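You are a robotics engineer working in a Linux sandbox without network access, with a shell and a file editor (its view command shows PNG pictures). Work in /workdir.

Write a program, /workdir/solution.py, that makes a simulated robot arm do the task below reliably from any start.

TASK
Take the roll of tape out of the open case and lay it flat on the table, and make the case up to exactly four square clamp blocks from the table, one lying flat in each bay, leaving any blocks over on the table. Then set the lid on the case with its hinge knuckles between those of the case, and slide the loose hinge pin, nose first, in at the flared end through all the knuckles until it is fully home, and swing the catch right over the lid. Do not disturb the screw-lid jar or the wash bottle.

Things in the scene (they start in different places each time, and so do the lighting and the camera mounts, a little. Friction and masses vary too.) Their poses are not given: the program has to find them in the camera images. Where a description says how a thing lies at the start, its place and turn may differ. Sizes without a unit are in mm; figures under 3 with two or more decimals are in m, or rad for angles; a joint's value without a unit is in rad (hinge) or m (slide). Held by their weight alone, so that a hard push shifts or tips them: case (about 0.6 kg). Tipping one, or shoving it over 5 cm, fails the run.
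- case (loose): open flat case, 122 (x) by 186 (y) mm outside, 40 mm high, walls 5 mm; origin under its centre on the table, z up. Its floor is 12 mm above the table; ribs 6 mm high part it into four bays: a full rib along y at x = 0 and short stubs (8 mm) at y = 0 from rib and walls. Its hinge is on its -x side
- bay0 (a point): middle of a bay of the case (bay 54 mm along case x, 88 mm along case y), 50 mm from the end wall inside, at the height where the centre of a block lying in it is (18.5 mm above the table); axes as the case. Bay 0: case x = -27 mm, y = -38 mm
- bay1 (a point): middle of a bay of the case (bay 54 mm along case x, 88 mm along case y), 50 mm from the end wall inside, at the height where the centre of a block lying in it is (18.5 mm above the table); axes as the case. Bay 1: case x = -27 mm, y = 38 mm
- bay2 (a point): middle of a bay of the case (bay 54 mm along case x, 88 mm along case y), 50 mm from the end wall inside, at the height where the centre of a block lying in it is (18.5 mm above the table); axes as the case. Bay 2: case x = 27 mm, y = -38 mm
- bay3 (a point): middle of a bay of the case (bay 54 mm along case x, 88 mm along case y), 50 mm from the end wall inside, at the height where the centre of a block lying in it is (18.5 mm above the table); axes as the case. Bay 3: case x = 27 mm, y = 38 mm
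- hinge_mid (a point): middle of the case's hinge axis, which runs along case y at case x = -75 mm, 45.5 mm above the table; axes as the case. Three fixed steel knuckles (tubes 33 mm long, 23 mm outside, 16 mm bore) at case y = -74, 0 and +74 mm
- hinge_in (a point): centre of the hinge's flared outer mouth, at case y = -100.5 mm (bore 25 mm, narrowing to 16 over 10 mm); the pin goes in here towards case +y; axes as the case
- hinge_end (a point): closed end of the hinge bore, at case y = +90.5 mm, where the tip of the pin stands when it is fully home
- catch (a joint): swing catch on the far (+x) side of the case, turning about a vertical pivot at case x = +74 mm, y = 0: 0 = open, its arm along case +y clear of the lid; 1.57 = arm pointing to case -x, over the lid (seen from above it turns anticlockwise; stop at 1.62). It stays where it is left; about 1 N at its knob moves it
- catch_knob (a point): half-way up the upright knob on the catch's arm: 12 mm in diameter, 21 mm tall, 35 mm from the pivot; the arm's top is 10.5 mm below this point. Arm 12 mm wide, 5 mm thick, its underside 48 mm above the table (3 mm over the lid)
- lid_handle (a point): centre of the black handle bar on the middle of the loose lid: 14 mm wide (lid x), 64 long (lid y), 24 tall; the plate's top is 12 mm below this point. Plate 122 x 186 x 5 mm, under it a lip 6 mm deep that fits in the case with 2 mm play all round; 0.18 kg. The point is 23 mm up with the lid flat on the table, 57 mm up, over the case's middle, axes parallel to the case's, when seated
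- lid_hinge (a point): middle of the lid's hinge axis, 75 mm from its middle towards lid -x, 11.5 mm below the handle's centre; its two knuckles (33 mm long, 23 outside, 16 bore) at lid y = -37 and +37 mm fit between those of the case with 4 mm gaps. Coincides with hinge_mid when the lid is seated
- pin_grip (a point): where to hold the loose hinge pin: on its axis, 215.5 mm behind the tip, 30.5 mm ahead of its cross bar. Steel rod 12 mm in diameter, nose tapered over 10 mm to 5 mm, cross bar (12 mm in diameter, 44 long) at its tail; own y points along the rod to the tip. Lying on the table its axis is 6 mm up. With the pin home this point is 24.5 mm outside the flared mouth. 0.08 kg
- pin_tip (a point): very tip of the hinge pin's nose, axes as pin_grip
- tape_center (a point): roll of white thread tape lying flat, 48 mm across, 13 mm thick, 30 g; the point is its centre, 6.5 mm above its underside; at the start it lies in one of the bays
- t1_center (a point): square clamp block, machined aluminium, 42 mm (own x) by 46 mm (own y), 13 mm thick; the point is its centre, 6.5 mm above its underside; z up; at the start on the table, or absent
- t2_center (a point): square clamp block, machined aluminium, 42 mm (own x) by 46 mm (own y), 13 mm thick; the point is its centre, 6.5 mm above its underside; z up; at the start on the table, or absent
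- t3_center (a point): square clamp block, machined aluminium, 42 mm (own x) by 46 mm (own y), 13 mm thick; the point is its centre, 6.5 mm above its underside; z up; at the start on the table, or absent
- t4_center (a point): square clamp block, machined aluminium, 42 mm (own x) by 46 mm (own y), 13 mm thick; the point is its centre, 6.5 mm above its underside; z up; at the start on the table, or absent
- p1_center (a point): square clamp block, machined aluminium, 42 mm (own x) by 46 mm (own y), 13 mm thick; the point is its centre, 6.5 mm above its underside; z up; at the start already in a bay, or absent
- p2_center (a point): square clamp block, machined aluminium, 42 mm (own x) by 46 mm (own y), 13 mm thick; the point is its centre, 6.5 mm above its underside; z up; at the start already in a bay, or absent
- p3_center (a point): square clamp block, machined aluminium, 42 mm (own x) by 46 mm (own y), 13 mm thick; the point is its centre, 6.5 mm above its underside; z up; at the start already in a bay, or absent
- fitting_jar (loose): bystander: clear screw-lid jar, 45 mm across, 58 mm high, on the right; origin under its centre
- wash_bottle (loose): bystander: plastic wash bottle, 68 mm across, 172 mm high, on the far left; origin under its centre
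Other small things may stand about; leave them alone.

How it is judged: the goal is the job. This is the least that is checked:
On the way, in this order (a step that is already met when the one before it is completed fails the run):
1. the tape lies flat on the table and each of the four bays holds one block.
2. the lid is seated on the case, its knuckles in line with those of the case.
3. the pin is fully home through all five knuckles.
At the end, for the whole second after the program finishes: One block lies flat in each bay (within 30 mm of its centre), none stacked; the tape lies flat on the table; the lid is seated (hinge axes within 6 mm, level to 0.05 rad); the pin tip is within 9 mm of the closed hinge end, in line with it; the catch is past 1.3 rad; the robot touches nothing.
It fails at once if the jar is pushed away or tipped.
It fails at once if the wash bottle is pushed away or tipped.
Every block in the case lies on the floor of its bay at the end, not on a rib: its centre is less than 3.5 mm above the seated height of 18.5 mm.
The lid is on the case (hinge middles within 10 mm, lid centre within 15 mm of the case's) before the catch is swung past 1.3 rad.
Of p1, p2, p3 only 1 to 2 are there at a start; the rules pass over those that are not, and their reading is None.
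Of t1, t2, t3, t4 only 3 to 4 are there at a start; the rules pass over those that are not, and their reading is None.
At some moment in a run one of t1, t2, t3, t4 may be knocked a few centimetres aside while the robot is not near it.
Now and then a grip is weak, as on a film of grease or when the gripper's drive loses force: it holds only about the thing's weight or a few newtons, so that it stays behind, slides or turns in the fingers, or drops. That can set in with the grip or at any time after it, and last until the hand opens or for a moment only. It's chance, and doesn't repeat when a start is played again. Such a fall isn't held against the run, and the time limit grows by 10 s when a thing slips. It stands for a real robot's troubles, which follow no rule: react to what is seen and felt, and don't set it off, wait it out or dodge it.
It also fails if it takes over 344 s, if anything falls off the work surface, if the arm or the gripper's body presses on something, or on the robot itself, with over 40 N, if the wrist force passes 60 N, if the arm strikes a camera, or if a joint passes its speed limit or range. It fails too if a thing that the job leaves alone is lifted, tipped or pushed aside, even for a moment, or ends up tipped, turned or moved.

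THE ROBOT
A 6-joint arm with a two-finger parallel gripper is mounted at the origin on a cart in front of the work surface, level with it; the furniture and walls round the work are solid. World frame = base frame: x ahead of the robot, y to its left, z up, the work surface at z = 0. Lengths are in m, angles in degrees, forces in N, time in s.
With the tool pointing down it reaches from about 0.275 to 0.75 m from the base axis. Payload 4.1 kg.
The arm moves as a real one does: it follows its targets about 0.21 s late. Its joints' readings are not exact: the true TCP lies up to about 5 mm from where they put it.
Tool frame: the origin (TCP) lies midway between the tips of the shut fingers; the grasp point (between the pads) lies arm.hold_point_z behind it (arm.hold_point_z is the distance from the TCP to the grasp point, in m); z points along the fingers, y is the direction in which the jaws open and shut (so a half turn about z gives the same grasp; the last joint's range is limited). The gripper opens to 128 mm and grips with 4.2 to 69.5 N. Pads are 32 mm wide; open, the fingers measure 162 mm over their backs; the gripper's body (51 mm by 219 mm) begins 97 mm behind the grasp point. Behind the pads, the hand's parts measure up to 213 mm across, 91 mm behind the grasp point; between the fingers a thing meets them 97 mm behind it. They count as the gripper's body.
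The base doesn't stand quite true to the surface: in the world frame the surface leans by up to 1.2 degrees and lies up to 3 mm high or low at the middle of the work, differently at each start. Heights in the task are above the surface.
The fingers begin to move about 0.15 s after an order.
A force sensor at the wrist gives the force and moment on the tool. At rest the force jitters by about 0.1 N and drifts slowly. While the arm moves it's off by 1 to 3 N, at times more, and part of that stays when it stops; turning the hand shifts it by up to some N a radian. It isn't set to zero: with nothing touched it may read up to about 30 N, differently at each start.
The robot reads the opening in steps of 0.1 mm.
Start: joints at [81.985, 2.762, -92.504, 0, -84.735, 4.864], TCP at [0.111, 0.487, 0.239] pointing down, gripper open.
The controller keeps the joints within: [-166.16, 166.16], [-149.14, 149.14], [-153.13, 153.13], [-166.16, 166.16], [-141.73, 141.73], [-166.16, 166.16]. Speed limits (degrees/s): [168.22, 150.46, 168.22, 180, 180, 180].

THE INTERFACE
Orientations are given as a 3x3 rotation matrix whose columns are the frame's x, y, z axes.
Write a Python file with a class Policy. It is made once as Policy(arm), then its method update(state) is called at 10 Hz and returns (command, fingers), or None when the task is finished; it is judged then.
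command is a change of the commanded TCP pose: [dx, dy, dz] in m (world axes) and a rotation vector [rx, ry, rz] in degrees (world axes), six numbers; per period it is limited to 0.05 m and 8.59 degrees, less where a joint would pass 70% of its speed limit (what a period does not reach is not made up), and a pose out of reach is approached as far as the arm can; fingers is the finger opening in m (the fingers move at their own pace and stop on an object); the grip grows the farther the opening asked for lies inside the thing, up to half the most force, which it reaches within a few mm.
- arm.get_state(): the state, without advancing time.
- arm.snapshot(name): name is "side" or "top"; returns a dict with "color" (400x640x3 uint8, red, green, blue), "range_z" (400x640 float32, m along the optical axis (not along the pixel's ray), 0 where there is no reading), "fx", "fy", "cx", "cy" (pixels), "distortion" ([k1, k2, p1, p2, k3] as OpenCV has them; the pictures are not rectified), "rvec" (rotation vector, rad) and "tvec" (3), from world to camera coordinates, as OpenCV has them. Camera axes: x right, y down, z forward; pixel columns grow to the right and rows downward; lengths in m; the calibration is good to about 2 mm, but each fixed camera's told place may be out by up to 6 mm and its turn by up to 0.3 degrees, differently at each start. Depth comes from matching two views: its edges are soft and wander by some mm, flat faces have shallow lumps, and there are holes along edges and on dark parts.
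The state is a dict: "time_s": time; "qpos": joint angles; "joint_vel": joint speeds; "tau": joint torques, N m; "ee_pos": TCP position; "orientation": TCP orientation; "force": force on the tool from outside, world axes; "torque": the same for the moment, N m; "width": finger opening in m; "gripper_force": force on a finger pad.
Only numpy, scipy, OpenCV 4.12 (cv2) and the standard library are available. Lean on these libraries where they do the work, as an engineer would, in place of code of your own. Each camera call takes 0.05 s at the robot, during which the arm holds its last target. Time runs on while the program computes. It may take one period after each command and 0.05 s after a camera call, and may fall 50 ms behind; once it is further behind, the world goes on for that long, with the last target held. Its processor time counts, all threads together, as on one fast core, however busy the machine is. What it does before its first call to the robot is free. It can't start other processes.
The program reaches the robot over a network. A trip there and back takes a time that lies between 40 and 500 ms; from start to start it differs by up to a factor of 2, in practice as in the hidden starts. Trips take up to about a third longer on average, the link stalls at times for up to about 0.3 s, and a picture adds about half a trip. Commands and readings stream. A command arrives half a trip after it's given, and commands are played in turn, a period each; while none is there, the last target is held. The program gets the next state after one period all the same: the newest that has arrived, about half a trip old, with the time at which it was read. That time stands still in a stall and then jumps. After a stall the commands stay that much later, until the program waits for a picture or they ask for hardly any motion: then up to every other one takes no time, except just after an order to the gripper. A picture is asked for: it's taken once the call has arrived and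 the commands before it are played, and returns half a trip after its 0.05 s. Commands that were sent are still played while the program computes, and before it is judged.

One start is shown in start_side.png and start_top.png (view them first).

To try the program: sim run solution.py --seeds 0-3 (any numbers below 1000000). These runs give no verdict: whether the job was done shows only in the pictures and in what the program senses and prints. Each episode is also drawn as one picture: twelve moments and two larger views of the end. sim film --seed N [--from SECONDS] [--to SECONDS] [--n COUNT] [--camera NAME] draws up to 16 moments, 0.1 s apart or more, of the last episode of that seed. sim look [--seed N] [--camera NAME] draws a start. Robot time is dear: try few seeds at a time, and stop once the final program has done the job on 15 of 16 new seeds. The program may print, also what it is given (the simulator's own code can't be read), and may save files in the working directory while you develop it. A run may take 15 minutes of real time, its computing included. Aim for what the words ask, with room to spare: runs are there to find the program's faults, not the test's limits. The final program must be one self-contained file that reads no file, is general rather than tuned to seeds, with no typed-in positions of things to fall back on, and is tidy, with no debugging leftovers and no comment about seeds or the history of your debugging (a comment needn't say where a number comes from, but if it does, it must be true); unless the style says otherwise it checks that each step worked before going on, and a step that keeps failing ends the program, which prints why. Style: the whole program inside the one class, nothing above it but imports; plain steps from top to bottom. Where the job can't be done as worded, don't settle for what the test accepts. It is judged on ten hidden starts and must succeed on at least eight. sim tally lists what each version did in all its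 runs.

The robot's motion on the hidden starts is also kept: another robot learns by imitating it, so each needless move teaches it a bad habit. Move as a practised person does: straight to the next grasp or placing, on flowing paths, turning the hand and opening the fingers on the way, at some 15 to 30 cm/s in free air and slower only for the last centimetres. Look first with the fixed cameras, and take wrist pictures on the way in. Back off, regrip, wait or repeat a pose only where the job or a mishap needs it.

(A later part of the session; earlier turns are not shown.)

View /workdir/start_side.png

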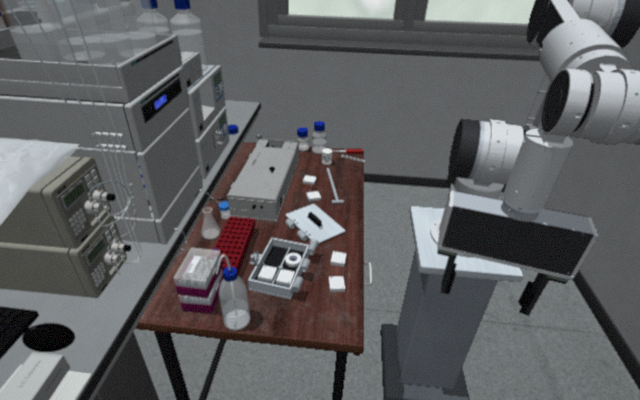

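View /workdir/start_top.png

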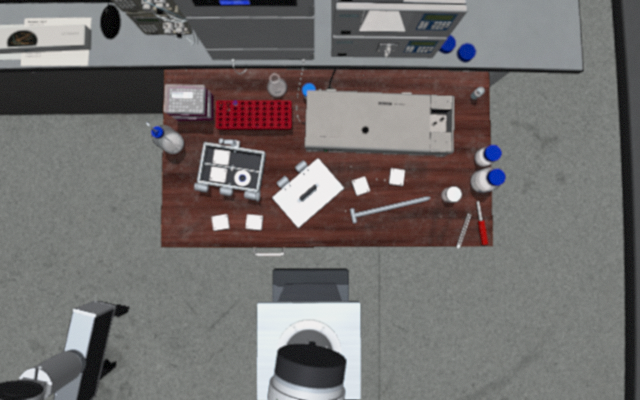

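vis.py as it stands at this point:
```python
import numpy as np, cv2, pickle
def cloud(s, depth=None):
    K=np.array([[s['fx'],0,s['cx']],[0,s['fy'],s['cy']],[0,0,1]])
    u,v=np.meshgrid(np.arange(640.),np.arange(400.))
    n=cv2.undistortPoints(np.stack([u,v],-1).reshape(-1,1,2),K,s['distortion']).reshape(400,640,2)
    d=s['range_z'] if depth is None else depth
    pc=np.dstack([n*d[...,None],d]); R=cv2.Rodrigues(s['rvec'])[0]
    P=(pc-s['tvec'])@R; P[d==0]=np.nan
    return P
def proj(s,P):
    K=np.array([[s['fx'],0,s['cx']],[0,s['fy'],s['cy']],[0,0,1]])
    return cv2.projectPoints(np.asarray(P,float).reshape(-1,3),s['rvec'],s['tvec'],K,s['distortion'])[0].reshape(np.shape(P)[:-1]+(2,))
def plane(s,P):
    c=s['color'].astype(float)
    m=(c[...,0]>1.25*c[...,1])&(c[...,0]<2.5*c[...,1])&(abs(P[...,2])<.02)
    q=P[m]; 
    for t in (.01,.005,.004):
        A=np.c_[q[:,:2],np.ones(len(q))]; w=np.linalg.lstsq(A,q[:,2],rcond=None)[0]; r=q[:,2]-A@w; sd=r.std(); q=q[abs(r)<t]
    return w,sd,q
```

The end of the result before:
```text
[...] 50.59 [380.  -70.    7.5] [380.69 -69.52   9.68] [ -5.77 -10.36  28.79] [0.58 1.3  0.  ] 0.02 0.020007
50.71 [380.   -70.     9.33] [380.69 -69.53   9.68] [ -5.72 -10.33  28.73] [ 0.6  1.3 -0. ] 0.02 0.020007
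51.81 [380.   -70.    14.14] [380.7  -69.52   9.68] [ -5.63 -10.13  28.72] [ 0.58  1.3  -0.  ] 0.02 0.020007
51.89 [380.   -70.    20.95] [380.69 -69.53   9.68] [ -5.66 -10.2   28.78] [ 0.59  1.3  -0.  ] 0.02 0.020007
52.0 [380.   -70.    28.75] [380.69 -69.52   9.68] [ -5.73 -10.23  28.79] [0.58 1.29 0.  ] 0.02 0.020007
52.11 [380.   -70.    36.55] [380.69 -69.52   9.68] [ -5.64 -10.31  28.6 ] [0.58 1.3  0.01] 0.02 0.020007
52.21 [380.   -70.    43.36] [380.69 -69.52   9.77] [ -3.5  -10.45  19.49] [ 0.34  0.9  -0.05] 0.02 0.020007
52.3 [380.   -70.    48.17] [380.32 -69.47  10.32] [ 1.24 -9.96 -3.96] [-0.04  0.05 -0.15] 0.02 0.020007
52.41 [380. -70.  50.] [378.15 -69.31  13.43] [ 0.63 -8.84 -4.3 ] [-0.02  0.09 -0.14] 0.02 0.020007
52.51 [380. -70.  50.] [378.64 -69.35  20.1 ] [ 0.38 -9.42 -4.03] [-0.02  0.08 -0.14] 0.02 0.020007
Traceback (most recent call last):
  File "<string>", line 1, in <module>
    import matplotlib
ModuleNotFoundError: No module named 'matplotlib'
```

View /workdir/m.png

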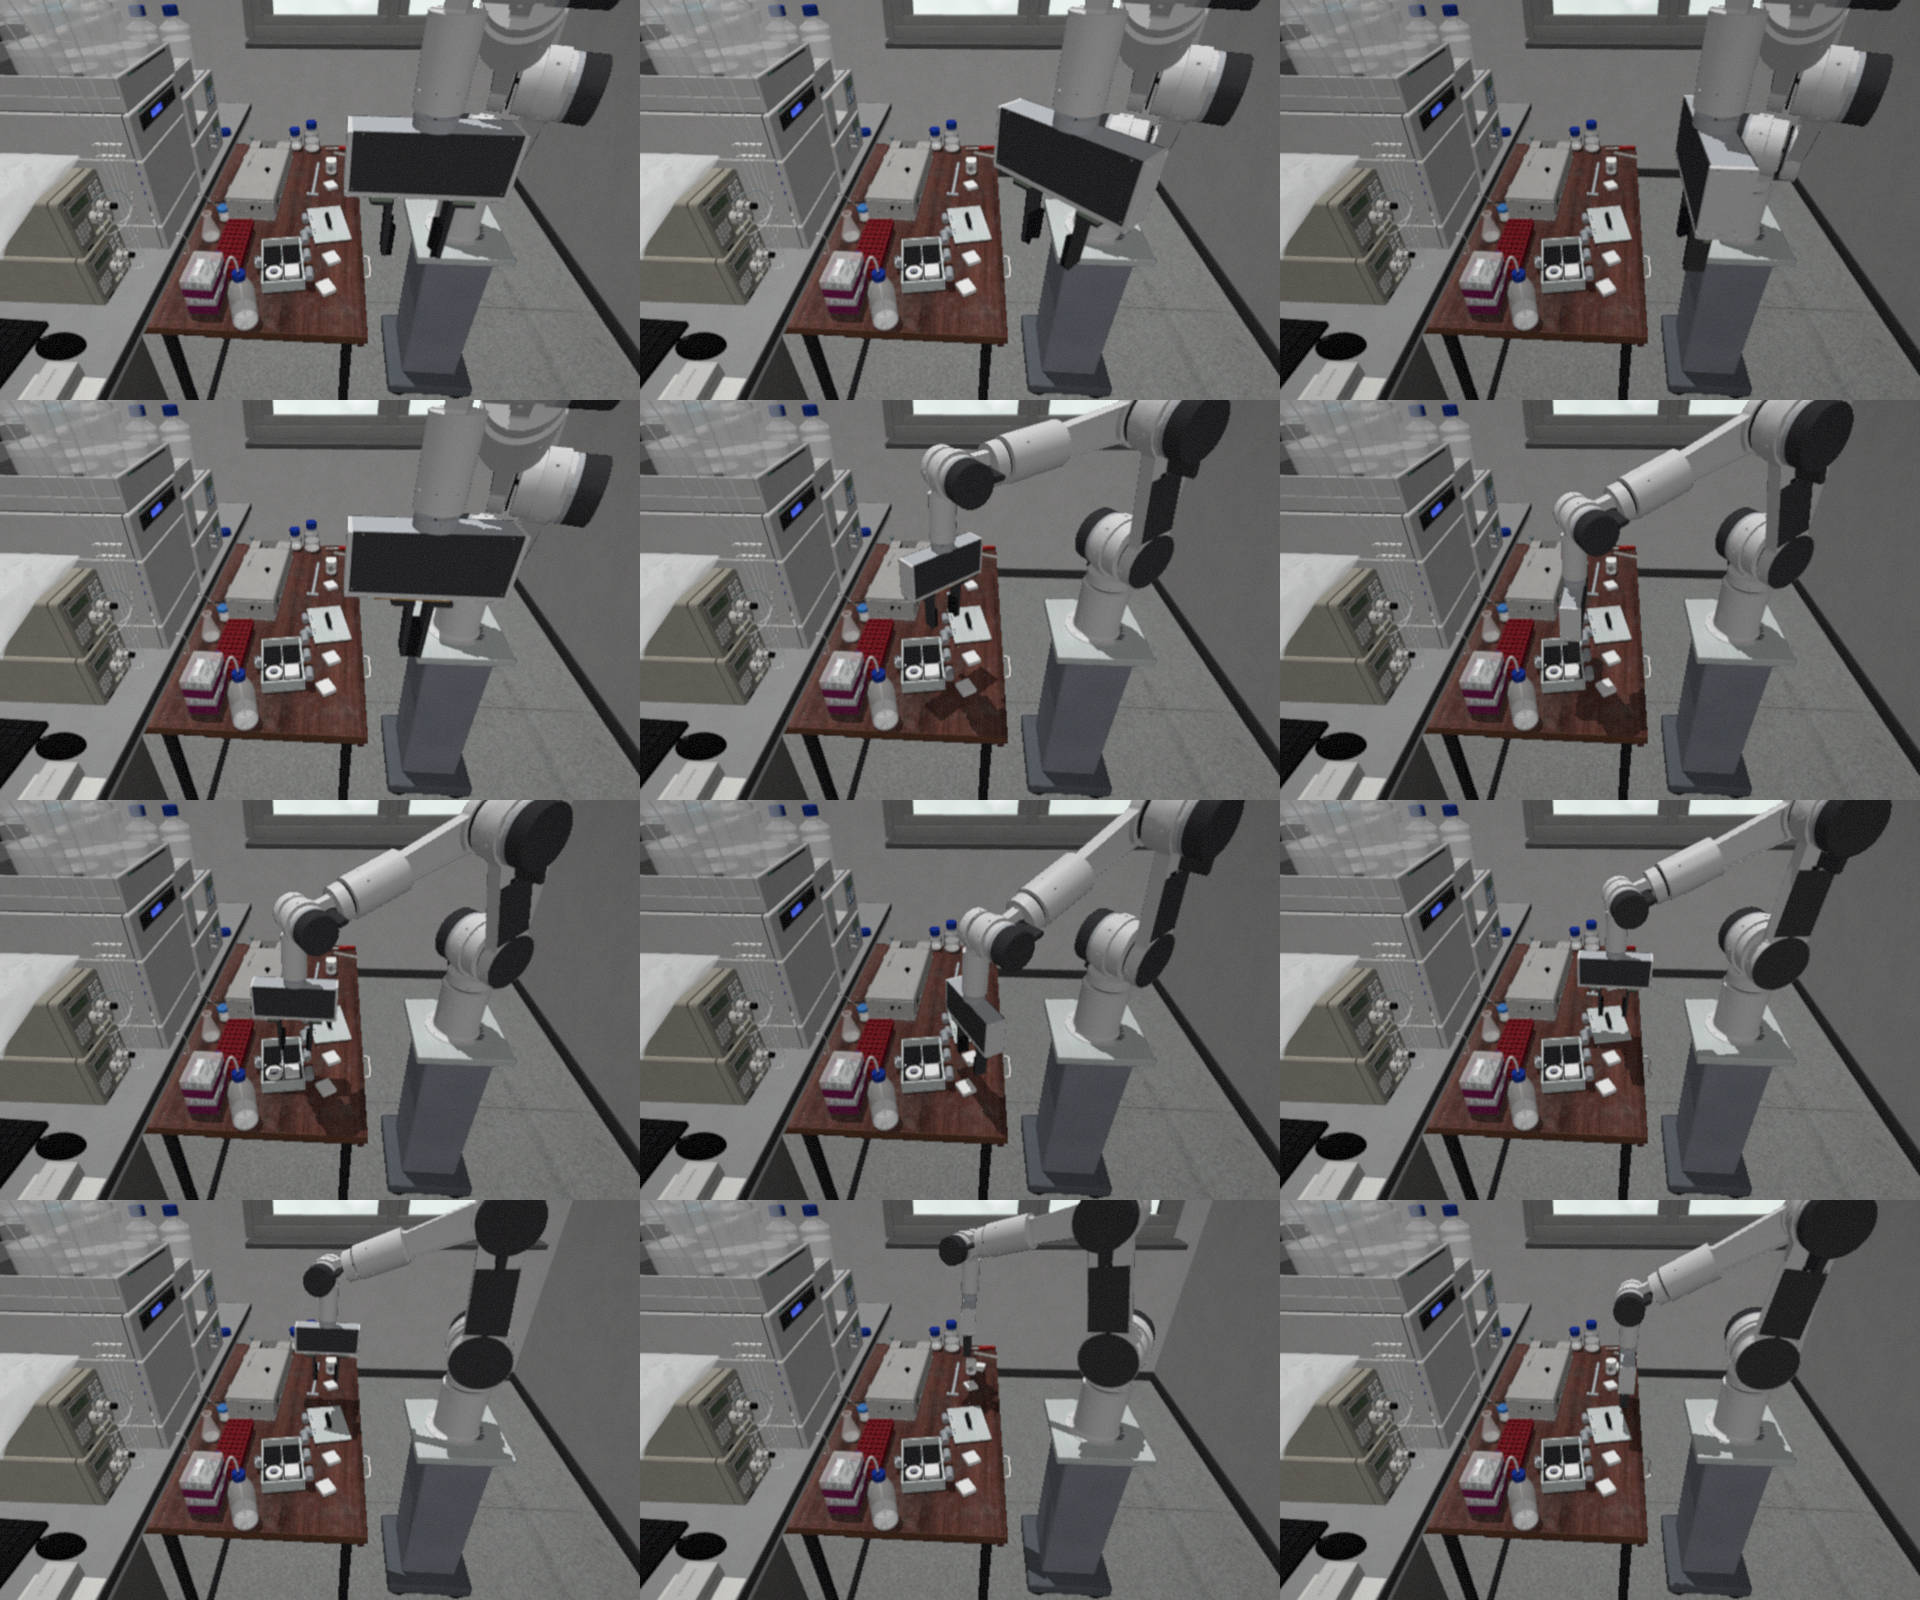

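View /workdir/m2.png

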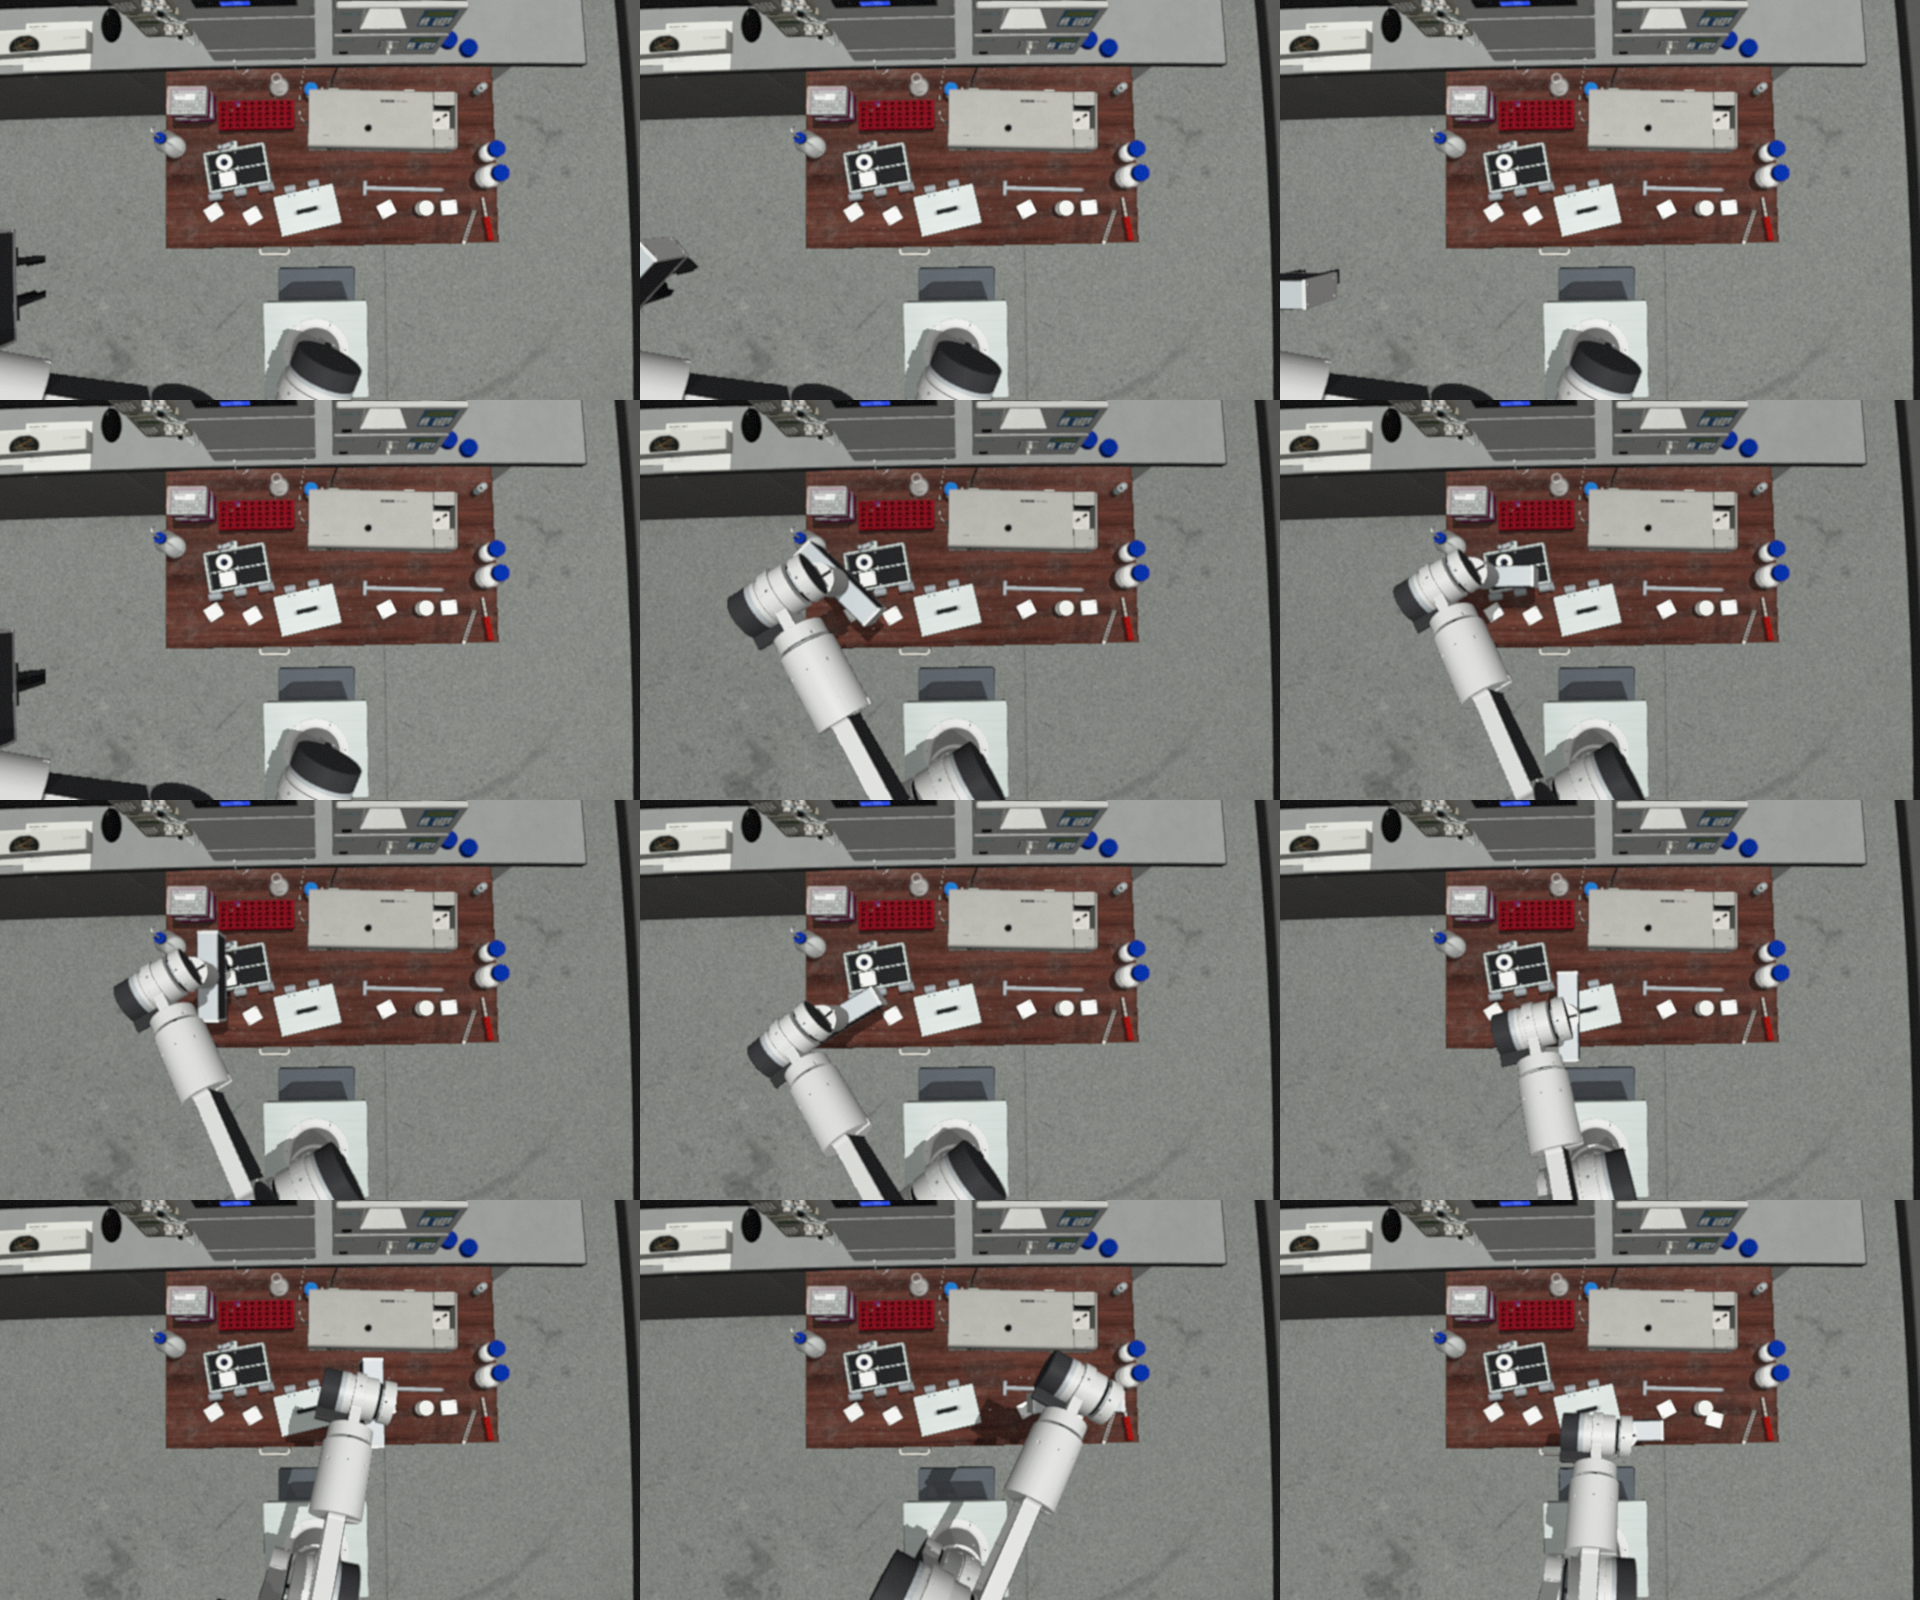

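```bash
cd /workdir; cat > t1.py <<'E'
from vis import *
log,pics=pickle.load(open('data/exp1.pkl','rb'))
def rect(s,st,o,u,v,ur,vr,sc=3):
    U,V=np.meshgrid(np.arange(ur[0],ur[1],1/sc),np.arange(vr[0],vr[1],1/sc))
    P=(np.array(o)+U[...,None]*np.array(u)+V[...,None]*np.array(v))/1e3@st['orientation'].T+st['ee_pos']
    m=proj(s,P).astype('f4'); im=cv2.remap(s['color'][...,::-1],m,None,cv2.INTER_CUBIC)
    im=(255*(im/255)**.5).astype('u1')
    for a in range(ur[0],ur[1],10):
        for b in range(vr[0],vr[1],10):
            cv2.circle(im,((a-ur[0])*sc,(b-vr[0])*sc),2 if a%50==0 and b%50==0 else 1,(0,0,255) if a==0 or b==0 else (0,255,0),-1)
    return im
a=[rect(pics[1][1],pics[1][2],(25,0,0),(0,1,0),(0,0,1),(-130,130),(-230,20)),
rect(pics[4][1],pics[4][2],(-16,0,0),(0,1,0),(0,0,1),(-130,130),(-230,20))]
b=[rect(pics[1][0],pics[1][2],(-16,0,0),(0,1,0),(0,0,1),(-130,130),(-230,20)),
rect(pics[0][1],pics[0][2],(16,0,0),(0,1,0),(0,0,1),(-130,130),(-230,20))]
cv2.imwrite('m.png',np.vstack([np.hstack(a),np.hstack(b)]))
o=[]
for i in (0,5,6,7,8):
    r=[]
    for c in (0,1):
        st=pics[i][2]; u=proj(pics[i][c],st['ee_pos']+[0,0,.13])
        r.append(cv2.resize(cv2.getRectSubPix(pics[i][c]['color'][...,::-1].copy(),(130,130),tuple(u)),None,fx=3,fy=3,interpolation=cv2.INTER_CUBIC))
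    o.append(np.vstack(r))
cv2.imwrite('m2.png',np.hstack(o))
E
python3 t1.py
```

View /workdir/m.png

View /workdir/m2.png

View /workdir/pics/film_13_1.png

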